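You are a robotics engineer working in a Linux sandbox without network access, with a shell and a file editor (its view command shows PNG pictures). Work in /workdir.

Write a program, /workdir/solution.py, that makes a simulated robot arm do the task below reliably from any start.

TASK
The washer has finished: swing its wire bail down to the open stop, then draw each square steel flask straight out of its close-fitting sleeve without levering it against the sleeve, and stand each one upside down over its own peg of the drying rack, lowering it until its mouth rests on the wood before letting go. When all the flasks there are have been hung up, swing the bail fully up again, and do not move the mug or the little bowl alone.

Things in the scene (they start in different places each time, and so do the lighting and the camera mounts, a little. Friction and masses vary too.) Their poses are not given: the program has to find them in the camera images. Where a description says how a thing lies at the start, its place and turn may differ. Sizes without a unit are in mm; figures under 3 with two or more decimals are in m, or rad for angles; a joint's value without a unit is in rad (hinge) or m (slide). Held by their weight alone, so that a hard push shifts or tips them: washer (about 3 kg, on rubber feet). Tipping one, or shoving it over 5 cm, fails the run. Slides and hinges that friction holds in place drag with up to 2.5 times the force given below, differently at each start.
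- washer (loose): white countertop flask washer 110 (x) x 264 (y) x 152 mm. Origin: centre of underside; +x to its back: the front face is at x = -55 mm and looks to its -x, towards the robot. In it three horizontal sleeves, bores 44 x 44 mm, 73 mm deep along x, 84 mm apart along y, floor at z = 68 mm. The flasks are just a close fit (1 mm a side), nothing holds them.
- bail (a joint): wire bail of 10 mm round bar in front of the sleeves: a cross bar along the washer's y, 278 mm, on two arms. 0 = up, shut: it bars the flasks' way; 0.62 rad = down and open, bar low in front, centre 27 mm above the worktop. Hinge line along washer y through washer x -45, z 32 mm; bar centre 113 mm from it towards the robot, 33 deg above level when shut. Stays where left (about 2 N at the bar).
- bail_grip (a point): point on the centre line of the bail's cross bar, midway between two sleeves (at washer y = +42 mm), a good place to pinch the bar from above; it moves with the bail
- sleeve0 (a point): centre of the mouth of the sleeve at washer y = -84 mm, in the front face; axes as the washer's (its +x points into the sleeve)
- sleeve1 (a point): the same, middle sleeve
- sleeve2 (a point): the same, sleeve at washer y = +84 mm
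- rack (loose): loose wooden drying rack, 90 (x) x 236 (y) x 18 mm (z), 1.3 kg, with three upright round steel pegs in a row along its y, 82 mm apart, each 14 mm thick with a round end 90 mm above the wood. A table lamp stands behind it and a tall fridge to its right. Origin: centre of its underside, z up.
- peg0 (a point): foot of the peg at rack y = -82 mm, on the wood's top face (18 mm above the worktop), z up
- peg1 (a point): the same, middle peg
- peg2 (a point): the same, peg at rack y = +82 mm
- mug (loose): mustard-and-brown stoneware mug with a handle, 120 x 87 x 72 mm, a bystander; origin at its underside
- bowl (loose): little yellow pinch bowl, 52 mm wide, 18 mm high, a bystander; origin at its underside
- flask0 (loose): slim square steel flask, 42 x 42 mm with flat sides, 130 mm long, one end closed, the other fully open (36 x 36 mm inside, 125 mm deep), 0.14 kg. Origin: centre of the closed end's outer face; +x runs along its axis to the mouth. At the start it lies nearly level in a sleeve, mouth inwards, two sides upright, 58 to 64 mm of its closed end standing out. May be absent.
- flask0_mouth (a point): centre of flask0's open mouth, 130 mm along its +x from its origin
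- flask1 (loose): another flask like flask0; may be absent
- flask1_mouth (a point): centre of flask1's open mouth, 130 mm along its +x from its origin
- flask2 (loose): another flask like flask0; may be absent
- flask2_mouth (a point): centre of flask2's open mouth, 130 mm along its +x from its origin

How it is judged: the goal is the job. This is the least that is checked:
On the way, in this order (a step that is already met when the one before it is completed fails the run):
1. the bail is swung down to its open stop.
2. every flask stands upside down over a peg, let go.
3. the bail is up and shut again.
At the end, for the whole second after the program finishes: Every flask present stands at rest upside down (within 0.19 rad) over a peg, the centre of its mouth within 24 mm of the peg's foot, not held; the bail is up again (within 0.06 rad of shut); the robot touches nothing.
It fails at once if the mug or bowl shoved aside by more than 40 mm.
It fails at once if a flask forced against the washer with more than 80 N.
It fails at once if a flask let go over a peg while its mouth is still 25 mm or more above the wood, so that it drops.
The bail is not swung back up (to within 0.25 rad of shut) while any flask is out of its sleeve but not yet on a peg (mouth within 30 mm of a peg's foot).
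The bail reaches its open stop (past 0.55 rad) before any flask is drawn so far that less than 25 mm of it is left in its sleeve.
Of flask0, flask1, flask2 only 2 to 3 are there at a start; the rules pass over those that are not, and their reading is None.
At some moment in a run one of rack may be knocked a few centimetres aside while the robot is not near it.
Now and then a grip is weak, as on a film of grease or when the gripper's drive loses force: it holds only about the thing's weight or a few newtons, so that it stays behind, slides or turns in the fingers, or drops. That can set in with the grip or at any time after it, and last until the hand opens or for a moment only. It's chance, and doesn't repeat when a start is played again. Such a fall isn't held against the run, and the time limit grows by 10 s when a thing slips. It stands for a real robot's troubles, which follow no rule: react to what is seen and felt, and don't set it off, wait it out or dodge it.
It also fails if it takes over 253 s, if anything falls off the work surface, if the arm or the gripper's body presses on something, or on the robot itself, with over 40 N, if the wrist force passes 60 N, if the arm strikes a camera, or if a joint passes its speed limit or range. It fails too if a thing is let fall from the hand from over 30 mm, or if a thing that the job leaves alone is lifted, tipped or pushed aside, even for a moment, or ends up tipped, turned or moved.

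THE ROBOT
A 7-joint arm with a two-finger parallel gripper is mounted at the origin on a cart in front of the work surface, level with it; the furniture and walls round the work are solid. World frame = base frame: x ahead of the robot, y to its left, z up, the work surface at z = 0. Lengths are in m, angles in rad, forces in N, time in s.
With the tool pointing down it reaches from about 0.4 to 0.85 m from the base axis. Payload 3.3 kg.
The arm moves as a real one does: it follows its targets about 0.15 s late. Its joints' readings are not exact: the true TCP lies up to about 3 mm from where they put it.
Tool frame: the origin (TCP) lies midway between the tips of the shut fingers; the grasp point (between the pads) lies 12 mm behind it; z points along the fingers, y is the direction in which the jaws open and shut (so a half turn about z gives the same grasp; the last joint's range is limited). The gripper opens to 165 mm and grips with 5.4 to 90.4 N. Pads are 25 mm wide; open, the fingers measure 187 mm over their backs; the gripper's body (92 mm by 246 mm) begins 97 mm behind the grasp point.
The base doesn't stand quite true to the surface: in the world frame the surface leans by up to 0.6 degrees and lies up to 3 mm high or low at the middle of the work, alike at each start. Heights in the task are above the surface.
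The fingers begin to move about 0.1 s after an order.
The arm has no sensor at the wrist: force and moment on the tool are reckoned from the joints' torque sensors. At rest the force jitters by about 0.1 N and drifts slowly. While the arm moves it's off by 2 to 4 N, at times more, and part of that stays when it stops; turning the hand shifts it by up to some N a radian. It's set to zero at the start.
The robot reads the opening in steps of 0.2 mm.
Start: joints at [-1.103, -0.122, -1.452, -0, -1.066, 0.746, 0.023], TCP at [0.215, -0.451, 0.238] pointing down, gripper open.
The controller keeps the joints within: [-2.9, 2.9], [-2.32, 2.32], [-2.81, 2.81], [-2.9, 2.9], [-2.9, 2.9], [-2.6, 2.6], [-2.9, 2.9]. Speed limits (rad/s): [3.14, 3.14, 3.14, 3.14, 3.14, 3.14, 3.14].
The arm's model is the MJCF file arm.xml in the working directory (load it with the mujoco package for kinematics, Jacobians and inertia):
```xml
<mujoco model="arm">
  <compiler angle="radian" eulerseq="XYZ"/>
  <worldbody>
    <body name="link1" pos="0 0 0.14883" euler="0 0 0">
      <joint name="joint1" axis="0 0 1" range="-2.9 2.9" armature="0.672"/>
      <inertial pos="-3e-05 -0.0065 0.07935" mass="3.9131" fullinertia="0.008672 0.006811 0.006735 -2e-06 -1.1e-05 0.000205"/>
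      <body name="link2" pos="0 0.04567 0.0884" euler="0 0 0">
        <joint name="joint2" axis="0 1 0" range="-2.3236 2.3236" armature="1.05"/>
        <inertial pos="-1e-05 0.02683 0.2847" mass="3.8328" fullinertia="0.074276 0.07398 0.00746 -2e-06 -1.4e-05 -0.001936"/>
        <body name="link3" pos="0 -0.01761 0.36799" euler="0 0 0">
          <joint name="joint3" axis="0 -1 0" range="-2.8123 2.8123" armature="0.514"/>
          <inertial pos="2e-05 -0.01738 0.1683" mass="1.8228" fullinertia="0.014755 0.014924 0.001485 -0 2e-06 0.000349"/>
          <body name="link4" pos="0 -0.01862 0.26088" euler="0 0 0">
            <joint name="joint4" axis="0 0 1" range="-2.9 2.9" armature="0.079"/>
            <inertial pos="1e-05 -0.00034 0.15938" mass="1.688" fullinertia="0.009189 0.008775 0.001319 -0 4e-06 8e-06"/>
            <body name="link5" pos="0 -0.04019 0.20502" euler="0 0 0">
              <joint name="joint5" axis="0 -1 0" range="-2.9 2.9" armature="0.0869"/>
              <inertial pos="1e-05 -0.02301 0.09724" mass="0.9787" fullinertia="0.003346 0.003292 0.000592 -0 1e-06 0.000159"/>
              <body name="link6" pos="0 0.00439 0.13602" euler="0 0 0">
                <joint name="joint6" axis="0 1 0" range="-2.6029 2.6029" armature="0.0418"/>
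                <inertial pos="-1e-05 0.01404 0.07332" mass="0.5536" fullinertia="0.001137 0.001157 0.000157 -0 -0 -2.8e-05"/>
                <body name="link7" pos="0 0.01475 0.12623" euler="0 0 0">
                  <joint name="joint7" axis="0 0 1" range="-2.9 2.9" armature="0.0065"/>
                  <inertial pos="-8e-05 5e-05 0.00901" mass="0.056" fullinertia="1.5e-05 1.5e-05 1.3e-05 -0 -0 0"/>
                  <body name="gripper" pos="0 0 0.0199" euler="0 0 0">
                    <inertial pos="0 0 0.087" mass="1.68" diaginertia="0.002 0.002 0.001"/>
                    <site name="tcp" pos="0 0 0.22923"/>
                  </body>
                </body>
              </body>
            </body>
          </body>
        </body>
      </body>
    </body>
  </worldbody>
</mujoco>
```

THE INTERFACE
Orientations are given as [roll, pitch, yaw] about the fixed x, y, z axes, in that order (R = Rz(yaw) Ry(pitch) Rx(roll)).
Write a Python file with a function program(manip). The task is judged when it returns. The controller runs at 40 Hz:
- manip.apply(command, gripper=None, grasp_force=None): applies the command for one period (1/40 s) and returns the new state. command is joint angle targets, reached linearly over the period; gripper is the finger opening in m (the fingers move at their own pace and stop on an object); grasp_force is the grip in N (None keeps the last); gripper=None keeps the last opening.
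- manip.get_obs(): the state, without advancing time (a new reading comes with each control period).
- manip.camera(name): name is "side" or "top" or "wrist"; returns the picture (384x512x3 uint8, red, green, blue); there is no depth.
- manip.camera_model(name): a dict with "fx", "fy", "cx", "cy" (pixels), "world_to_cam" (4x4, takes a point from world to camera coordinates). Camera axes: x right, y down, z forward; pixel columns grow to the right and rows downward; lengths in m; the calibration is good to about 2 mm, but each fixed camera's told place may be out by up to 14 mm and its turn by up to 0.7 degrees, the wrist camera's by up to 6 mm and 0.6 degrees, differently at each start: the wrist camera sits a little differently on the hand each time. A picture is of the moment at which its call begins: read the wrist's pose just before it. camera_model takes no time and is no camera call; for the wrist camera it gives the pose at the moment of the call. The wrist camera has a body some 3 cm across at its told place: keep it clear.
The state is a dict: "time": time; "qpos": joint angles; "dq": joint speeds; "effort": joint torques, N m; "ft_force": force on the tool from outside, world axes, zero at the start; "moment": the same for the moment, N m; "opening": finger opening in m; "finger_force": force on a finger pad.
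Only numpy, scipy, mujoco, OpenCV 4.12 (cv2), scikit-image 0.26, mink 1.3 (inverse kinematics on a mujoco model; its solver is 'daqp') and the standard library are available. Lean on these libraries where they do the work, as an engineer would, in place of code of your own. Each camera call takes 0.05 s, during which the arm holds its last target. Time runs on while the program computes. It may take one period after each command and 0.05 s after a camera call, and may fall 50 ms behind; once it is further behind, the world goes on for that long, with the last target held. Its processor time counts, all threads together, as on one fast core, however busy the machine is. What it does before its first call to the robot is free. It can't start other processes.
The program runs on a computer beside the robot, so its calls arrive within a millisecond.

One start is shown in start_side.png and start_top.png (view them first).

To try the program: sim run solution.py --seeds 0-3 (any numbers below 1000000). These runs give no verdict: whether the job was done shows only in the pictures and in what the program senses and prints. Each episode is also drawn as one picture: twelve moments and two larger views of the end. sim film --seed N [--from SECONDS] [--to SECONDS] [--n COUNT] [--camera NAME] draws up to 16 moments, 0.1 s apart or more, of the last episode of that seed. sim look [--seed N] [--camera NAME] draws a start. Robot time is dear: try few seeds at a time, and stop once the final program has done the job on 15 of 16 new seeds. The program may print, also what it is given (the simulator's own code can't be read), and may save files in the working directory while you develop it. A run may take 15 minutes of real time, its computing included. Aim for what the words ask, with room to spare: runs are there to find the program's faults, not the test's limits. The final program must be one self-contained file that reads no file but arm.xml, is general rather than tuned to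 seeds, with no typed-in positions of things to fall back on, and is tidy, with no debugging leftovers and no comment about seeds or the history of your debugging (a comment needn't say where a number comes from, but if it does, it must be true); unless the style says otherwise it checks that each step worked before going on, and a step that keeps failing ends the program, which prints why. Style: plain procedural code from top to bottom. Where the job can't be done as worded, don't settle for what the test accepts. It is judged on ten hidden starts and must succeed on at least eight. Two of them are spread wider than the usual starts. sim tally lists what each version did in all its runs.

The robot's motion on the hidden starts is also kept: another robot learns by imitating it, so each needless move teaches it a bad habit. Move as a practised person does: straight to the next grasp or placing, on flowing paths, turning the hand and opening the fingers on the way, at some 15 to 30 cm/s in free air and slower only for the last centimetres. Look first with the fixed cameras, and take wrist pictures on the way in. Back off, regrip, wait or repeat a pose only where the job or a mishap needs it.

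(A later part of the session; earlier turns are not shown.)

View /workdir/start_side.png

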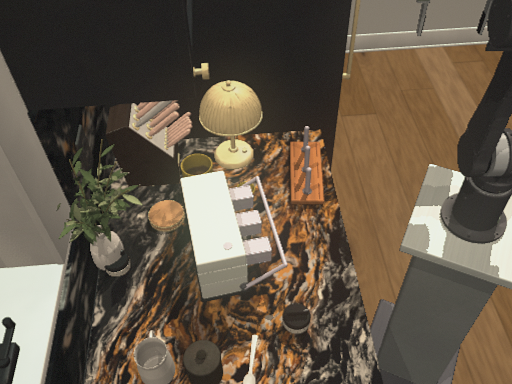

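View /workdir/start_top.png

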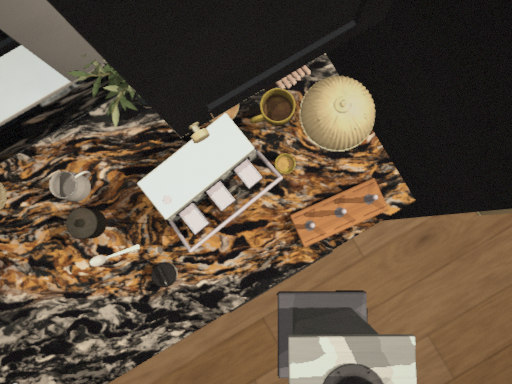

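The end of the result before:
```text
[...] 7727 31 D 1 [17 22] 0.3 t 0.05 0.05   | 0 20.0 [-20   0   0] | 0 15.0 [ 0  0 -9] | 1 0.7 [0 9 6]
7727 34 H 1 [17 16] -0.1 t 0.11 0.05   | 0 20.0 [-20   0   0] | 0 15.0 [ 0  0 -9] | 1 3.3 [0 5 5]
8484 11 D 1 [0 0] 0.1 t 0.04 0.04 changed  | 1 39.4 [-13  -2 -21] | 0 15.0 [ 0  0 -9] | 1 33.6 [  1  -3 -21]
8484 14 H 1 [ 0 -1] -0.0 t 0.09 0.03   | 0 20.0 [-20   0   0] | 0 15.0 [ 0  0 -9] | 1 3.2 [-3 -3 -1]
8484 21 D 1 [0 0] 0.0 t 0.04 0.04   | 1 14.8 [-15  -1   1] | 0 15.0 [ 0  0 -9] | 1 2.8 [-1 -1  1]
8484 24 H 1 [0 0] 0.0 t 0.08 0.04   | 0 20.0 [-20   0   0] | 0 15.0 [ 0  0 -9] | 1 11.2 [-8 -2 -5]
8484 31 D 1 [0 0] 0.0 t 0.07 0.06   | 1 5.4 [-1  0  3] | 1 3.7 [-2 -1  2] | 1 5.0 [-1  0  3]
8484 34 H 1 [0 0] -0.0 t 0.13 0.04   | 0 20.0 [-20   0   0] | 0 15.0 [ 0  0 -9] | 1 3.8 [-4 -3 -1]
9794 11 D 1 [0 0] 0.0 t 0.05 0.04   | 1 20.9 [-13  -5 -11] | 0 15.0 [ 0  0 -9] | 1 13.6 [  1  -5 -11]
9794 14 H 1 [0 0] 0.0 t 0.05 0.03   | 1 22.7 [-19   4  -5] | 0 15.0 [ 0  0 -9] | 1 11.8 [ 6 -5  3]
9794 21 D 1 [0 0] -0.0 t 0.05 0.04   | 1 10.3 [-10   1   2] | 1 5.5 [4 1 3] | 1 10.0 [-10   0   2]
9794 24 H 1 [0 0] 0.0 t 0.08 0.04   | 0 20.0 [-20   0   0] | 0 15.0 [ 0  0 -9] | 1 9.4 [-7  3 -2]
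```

```bash
cd /workdir; cat > /tmp/e.py <<'E'
import sys;sys.path.insert(0,'/workdir/dev');from ed import *
f='/workdir/solution.py'
rep(f,'"0.020 0.015 0.009"','"0.018 0.0135 0.002"')
rep(f,'<geom mesh="bracket" pos="-0.044 0 -0.126"/>','<geom mesh="bracket" pos="-0.0432 0 -0.126" euler="0 22.4 0"/>')
setfn(f,'known_steel','''
def known_depths(s, view):
    """For each pixel, the rough depth of the nearest known thing that may look like a flask; 9 where there is none."""
    stage(s, view)
    model, depths = s.scene.model, np.full(view.image.shape[:2], 9, np.float32)
    signs = np.array(list(product((-1, 1), repeat=3)))
    centres = moved(np.linalg.inv(camera_pose(s, view)), s.scene.geom_xpos)[:, 2]
    centres[model.geom_bodyid == model.body("hand").id] = 0
    for geom in np.argsort(-centres):
        if model.geom_group[geom] == 0 and model.geom_bodyid[geom] != model.body("held").id \\
                and s.scene.geom_xpos[geom, 2] < 2:
            corners = model.geom_aabb[geom, :3] + signs * (model.geom_aabb[geom, 3:] + 0.0005)
            pixels = project(s, view, s.scene.geom_xpos[geom] + corners @ s.scene.geom_xmat[geom].reshape(3, 3).T)
            cv2.fillConvexPoly(depths, cv2.convexHull(np.int32(np.rint(pixels))), float(centres[geom]))
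    return depths
''')
rep(f,'(1 - known_steel(s, view)) for','(known_depths(s, view) == 9) for')
setfn(f,'refine','''
def refine(s, views, body):
    """Update the filter with a body's outline. Returns how much was found: 0, and no change, if too little."""
    outline = washer_outline if body == "washer" else rack_outline
    before, change, offsets = dict(s.pose), np.zeros(len(s.covariance)), np.arange(-3, 3.1, 0.5)
    for search in (True, False, False):
        seen = [(view, visible_edges(s, view, s.pose[body], outline, body)) for view in views]
        jacobian = np.vstack([pixel_jacobian(s, view, edges.middles, edges.normals, body) for view, edges in seen])
        if len(jacobian) < 6:
            s.pose = before
            return 0.0
        if search:
            span = min(90, 3 + 3 * np.sqrt(((jacobian @ s.covariance) * jacobian).sum(axis=1).max()))
            wide = np.arange(-span, span, 1.0)
            change = best_guess(np.vstack([edge_strength(*pair, wide) for pair in seen]), wide, jacobian, s.covariance)
        else:
            strength = np.vstack([edge_strength(*pair, offsets) for pair in seen])
            peak, where = strength.max(axis=1), offsets[strength.argmax(axis=1)]
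            mass = np.maximum(strength - 0.5 * peak[:, None], 1e-9) * (abs(offsets - where[:, None]) < 2.1)
            found = (mass @ offsets) / mass.sum(axis=1) + jacobian @ change
            noise = 0.4 + 0.0008 * np.concatenate([edges.scale for _, edges in seen])
            for _ in range(4):
                misfit = (found - jacobian @ change) / noise
                weight = (peak > 0.3) * peak / (noise * (1 + misfit ** 2 / 3)) ** 2
                covariance = np.linalg.inv(np.linalg.inv(s.covariance) + jacobian.T * weight @ jacobian)
                change = covariance @ (jacobian.T @ (weight * found))
        correct(s, before, change)
    agreed = (peak > 0.3) & (abs(misfit) < 1.5)
    if agreed.mean() < 0.35 or agreed.sum() < 5:
        s.pose = before
        return 0.0
    s.covariance = (covariance + covariance.T) / 2
    return peak[agreed].sum()
''')
rep(f,'''    rows = np.array(outline(moved(np.linalg.inv(pose), camera_pose(s, view)[:3, 3])))
''','''    eye = camera_pose(s, view)[:3, 3]
    rows = np.array(outline(moved(np.linalg.inv(pose), eye)))
''')
rep(f,'                           keep=keep)','                           keep=keep, scale=view.focal[0] / np.linalg.norm(ends[:, 0] - eye, axis=1))')
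rep(f,'''            rows.append(np.r_[foot + COLLAR_RADIUS * (0.96 * out - 0.45 * side),
                              foot + COLLAR_RADIUS * (0.96 * out + 0.45 * side), -out, WOOD])''','''            a, b = (foot + COLLAR_RADIUS * (0.96 * out + k * side) for k in (-0.45, 0.45))
            rows += [np.r_[a, b, -out, WOOD], np.r_[a, b, out, STEEL]]''')
rep(f,'if not refine(s, top, name) + refine(s, side, name):','if not refine(s, [top], name) + refine(s, [side], name):')
setfn(f,'rival','')
setfn(f,'track_washer','''
def track_washer(s):
    """Refine the washer with a wrist picture; the arm's own error shifts it a little each time."""
    loosen(s, "washer", ARM_ERROR)
    refine(s, [take_picture(s, "wrist")], "washer")
''')
setfn(f,'track_rack','''
def track_rack(s, views):
    """Refine the rack where it was, or some centimetres aside if that fits clearly better. False if not seen."""
    loosen(s, "rack", ARM_ERROR)
    before = dict(s.pose), s.covariance.copy()
    unmoved = refine(s, views, "rack")
    kept = s.pose, s.covariance
    s.pose, s.covariance = before
    loosen(s, "rack", [0.02, 0.02, 0, 0, 0, 0.04])
    knocked = refine(s, views, "rack")
    if knocked < unmoved + 2:
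        s.pose, s.covariance = kept
    return max(unmoved, knocked) > 0
''')
setfn(f,'flask_skin','''
def flask_marks():
    """Points on a flask's faces with their normals, and along its edges with the normals of the faces beside them."""
    skin, normals, rims, besides = [], [], [], []
    grids = [np.linspace(0.003, 0.127, 8), np.linspace(-0.016, 0.016, 3), np.linspace(-0.016, 0.016, 3)]
    sides = [(axis, end, np.eye(3)[axis] * (2 * end - 1)) for axis, end in product(range(3), range(2))]
    for axis, end, normal in sides:
        face = list(product(*(grid if i != axis else [FLASK_BOX[end, i]] for i, grid in enumerate(grids)), [1]))
        skin, normals = skin + face, normals + [normal] * len(face)
    for first, second in combinations(sides, 2):
        if first[0] != second[0]:
            ends = FLASK_BOX * [1, 0.98, 0.98]
            for axis, end, _ in (first, second):
                ends[:, axis] = ends[end, axis]
            count = 10 if first[0] else 5
            rims += list(np.c_[np.linspace(*ends, 2 * count + 1)[1::2], np.ones(count)])
            besides += [[first[2], second[2], unit(ends[1] - ends[0])]] * count
    return SimpleNamespace(skin=np.float32(skin).T, normals=np.float32(normals).T, rims=np.float32(rims).T,
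                           besides=np.float32(besides).transpose(1, 2, 0))
''')
setfn(f,'flask_evidence','''
def sight(s, view):
    """What a picture says about a missing or held flask.

    `steel` is +1 for steel that nothing else explains, -1 for no steel and 0 where it can't tell;
    `slopes` are the brightness gradients, each with the depth beyond which it is hidden.
    """
    steel, depths = view.channels[STEEL], known_depths(s, view)
    light = cv2.GaussianBlur(view.channels[LIGHT], (0, 0), 1.3 if view.name == "wrist" else 0.7)
    gain = 4.0 if view.name == "wrist" else 2.0
    return SimpleNamespace(
        view=view, steel=(steel * (1 - 0.8 * s.backdrop.get(view.name, 0)) - (1 - steel)) * (depths == 9),
        slopes=cv2.merge([cv2.Sobel(light, -1, 1, 0, scale=gain), cv2.Sobel(light, -1, 0, 1, scale=gain), depths]))
''')
setfn(f,'coverage','''
def flask_fit(s, sights, poses, held=False):
    """How well each flask pose covers steel and lies on edges, about 1 for a whole side. `held`: in the hand's frame."""
    total, marks = np.zeros(len(poses)), s.marks
    for seen in sights:
        view = seen.view
        lens = np.r_[np.c_[np.diag(view.focal), view.centre], [[0, 0, 1]]]
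        local = (np.linalg.inv(camera_pose(s, view)) @ (view.hand if held else np.eye(4)) @ poses)[:, :3]
        camera = np.float32(lens @ local)
        toward = np.float32(-np.einsum("ni,nij->nj", unit(local @ [FLASK_LENGTH / 2, 0, 0, 1]), local[:, :, :3]))
        u, v, depth = (camera @ marks.skin).transpose(1, 0, 2)
        covered = cv2.remap(seen.steel, u / depth, v / depth, cv2.INTER_LINEAR)
        total += (np.maximum(toward @ marks.normals, 0) * covered).sum(axis=1) / 48
        u, v, depth = (camera @ marks.rims).transpose(1, 0, 2)
        du, dv, dz = (camera[:, :, :3] @ marks.besides[2]).transpose(1, 0, 2)
        du, dv = du - dz * u / depth, dv - dz * v / depth
        x, y, hidden = cv2.split(cv2.remap(seen.slopes, u / depth, v / depth, cv2.INTER_LINEAR))
        length = np.hypot(du, dv) + 1e-6
        crisp = np.tanh(np.maximum(abs(x * dv - y * du) - 2 * abs(x * du + y * dv), 0) / length)
        facing = np.maximum(toward @ marks.besides[0], toward @ marks.besides[1]) > 0
        total += ((crisp - 0.2) * facing * (depth < hidden) * np.minimum(length / view.focal[0], 1)).sum(axis=1) / 40
    return total
''')
t=open(f).read()
t=t.replace('[(view, flask_evidence(s, view)) for view in','[sight(s, view) for view in').replace('coverage(s,','flask_fit(s,').replace('skin=flask_skin()','marks=flask_marks()').replace('import permutations','import combinations, permutations')
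t=t.replace('top, evidence = sights[0]\n    eye, lines = rays(s, top, np.argwhere(cv2.blur(evidence,','eye, lines = rays(s, sights[0].view, np.argwhere(cv2.blur(sights[0].steel,')
open(f,'w').write(t)
E
python /tmp/e.py; python dev/t14.py
```

```text
0388 11 D 1 [0 0] 0.1 t 0.04 0.08   | 1 13.1 [-13  -2   0] | 1 5.3 [4 1 3] | 1 4.6 [3 1 2]
0388 14 H 1 [1 0] 0.1 t 0.08 0.06   | 1 43.4 [-35   6 -10] | 1 27.0 [ -9   6 -11] | 1 43.0 [-34   6 -10]
0388 21 D 1 [37 -2] -0.8 t 0.07 0.08   | 1 2.3 [-1  0  1] | 1 3.0 [-2  0  2] | 1 2.9 [-2  0  1]
0388 24 H 1 [38 -2] -0.4 t 0.09 0.05   | 1 24.3 [-20   2  -6] | 1 5.9 [ 2 -2  2] | 1 8.2 [ 7 -2  1]
0393 11 D 1 [0 0] 0.0 t 0.05 0.07   | 1 2.4 [ 1 -2  0] | 1 1.4 [ 1 -1  0] | 1 2.4 [ 1 -1  1]
0393 14 H 1 [-1  1] -0.0 t 0.08 0.05   | 1 5.3 [-4  2  0] | 1 4.5 [-4  2  0] | 1 1.2 [0 0 1]
0393 21 D 1 [0 1] -0.0 t 0.05 0.08   | 1 1.2 [1 0 0] | 1 1.2 [1 0 0] | 1 1.0 [1 0 0]
0393 24 H 1 [0 0] -0.0 t 0.08 0.05   | 1 37.3 [-29   4 -10] | 1 12.4 [ 9 -4  3] | 1 12.4 [ 9 -4  3]
0393 31 D 1 [0 0] -0.0 t 0.05 0.09   | 1 2.5 [-3  4  2] | 1 2.4 [-2  3  2] | 1 2.7 [-3  5  3]
0393 34 H 1 [0 0] -0.0 t 0.09 0.06   | 0 20.0 [-20   0   0] | 0 15.0 [ 0  0 -9] | 1 16.5 [-2  2 -8]
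2662 11 D 1 [0 0] 0.0 t 0.04 0.06   | 1 2.3 [ 2 -1  0] | 1 2.8 [ 2 -2  0] | 1 3.1 [ 2 -2  0]
2662 14 H 1 [-1  0] 0.0 t 0.08 0.06   | 1 24.3 [-18   3  -7] | 0 15.0 [ 0  0 -9] | 1 24.8 [-19   3  -6]
2662 21 D 1 [0 0] -0.0 t 0.04 0.07   | 1 0.3 [0 2 1] | 1 0.3 [0 2 1] | 1 0.7 [-1  2  1]
2662 24 H 1 [ 0 -1] 0.0 t 0.10 0.06   | 0 20.0 [-20   0   0] | 1 5.4 [ 4  1 -2] | 1 5.4 [ 4  1 -2]
5357 21 D 1 [-14  36] -0.1 t 0.05 0.08   | 1 13.8 [-13   4   5] | 1 4.2 [3 2 3] | 1 4.1 [2 3 4]
5357 24 H 1 [-15 -45] -0.8 t 0.07 0.06   | 0 20.0 [-20   0   0] | 1 15.7 [11 -6  3] | 1 18.3 [12 -6  4]
5357 31 D 1 [-14  36] -0.1 t 0.06 0.08   | 1 5.1 [-1  1  3] | 1 4.3 [-2 -1  2] | 1 4.8 [-3  0  2]
5357 34 H 1 [-15   0] 0.1 t 0.09 0.06 changed  | 0 20.0 [-20   0   0] | 0 15.0 [ 0  0 -9] | 1 7.6 [ 1 -1 -5]
7085 11 D 1 [0 0] -0.0 t 0.05 0.10   | 1 10.5 [-10  -1   1] | 1 4.2 [ 4 -2  0] | 1 3.7 [ 4 -1  0]
7085 14 H 1 [ 0 -1] -0.1 t 0.08 0.05   | 1 11.2 [-8  2 -4] | 1 1.1 [ 0 -1 -1] | 1 0.6 [ 1 -1  0]
7085 21 D 1 [0 1] -0.0 t 0.05 0.07   | 1 3.3 [2 1 2] | 1 2.5 [2 1 1] | 1 2.6 [2 1 1]
7085 24 H 1 [0 0] -0.0 t 0.08 0.06   | 1 35.6 [-28   6  -8] | 1 21.8 [ -1   4 -10] | 1 34.4 [-26   4  -9]
7727 11 D 1 [17 22] 0.2 t 0.06 0.10   | 1 4.6 [-4  4  4] | 1 4.5 [-4  4  4] | 1 3.9 [-4  4  3]
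7727 14 H 1 [17 20] -0.0 t 0.08 0.05   | 0 20.0 [-20   0   0] | 1 3.2 [-3 -1  0] | 1 3.4 [-2 -1  1]
7727 21 D 1 [17 22] 0.1 t 0.05 0.08   | 1 16.5 [-16   5   5] | 1 3.4 [1 5 4] | 1 3.2 [1 6 5]
7727 24 H 1 [17  4] -0.0 t 0.07 0.05   | 0 20.0 [-20   0   0] | 0 15.0 [ 0  0 -9] | 1 34.2 [-27   3  -9]
7727 31 D 1 [17 22] 0.3 t 0.05 0.07   | 1 17.4 [-17   6   5] | 1 3.8 [-2  6  5] | 1 2.6 [-2  6  4]
7727 34 H 1 [17 16] -0.1 t 0.08 0.05 changed  | 1 24.2 [-20   0  -7] | 0 15.0 [ 0  0 -9] | 1 24.0 [-19   1  -7]
8484 11 D 1 [0 0] 0.0 t 0.05 0.07   | 1 3.3 [-2  0  1] | 1 3.8 [-1 -1  2] | 1 3.2 [-2 -1  1]
8484 14 H 1 [ 0 -1] -0.0 t 0.13 0.08   | 0 20.0 [-20   0   0] | 1 4.4 [ 1 -4  0] | 1 5.5 [-5 -1 -1]
8484 21 D 1 [0 0] -0.0 t 0.07 0.11   | 1 3.8 [-2  0  2] | 1 2.6 [-2  0  1] | 1 3.4 [-2  0  2]
8484 24 H 1 [0 0] 0.0 t 0.13 0.08 changed  | 0 20.0 [-20   0   0] | 0 15.0 [ 0  0 -9] | 1 19.0 [  0   2 -10]
8484 31 D 1 [0 0] 0.0 t 0.05 0.08   | 1 4.2 [-3  1  2] | 1 3.9 [-2  0  2] | 1 4.4 [-3  2  3]
8484 34 H 1 [0 0] -0.0 t 0.08 0.06 changed  | 0 20.0 [-20   0   0] | 0 15.0 [ 0  0 -9] | 1 40.2 [-36   1  -8]
9794 11 D 1 [0 0] 0.0 t 0.05 0.07   | 1 3.2 [-3  0  1] | 1 3.0 [-3  0  1] | 1 3.0 [-2  0  1]
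9794 14 H 1 [0 0] 0.0 t 0.07 0.05   | 1 2.8 [-3 -2 -1] | 1 1.9 [-1 -2  0] | 1 8.7 [ 5 -5  1]
9794 21 D 1 [0 0] -0.0 t 0.05 0.07   | 1 2.2 [-2  0  0] | 1 2.3 [-2  0  0] | 1 2.5 [-2  0  0]
9794 24 H 1 [0 0] 0.0 t 0.08 0.05   | 1 45.8 [-38   7 -10] | 1 3.4 [-3  0  0] | 1 2.7 [-3  0  0]
```

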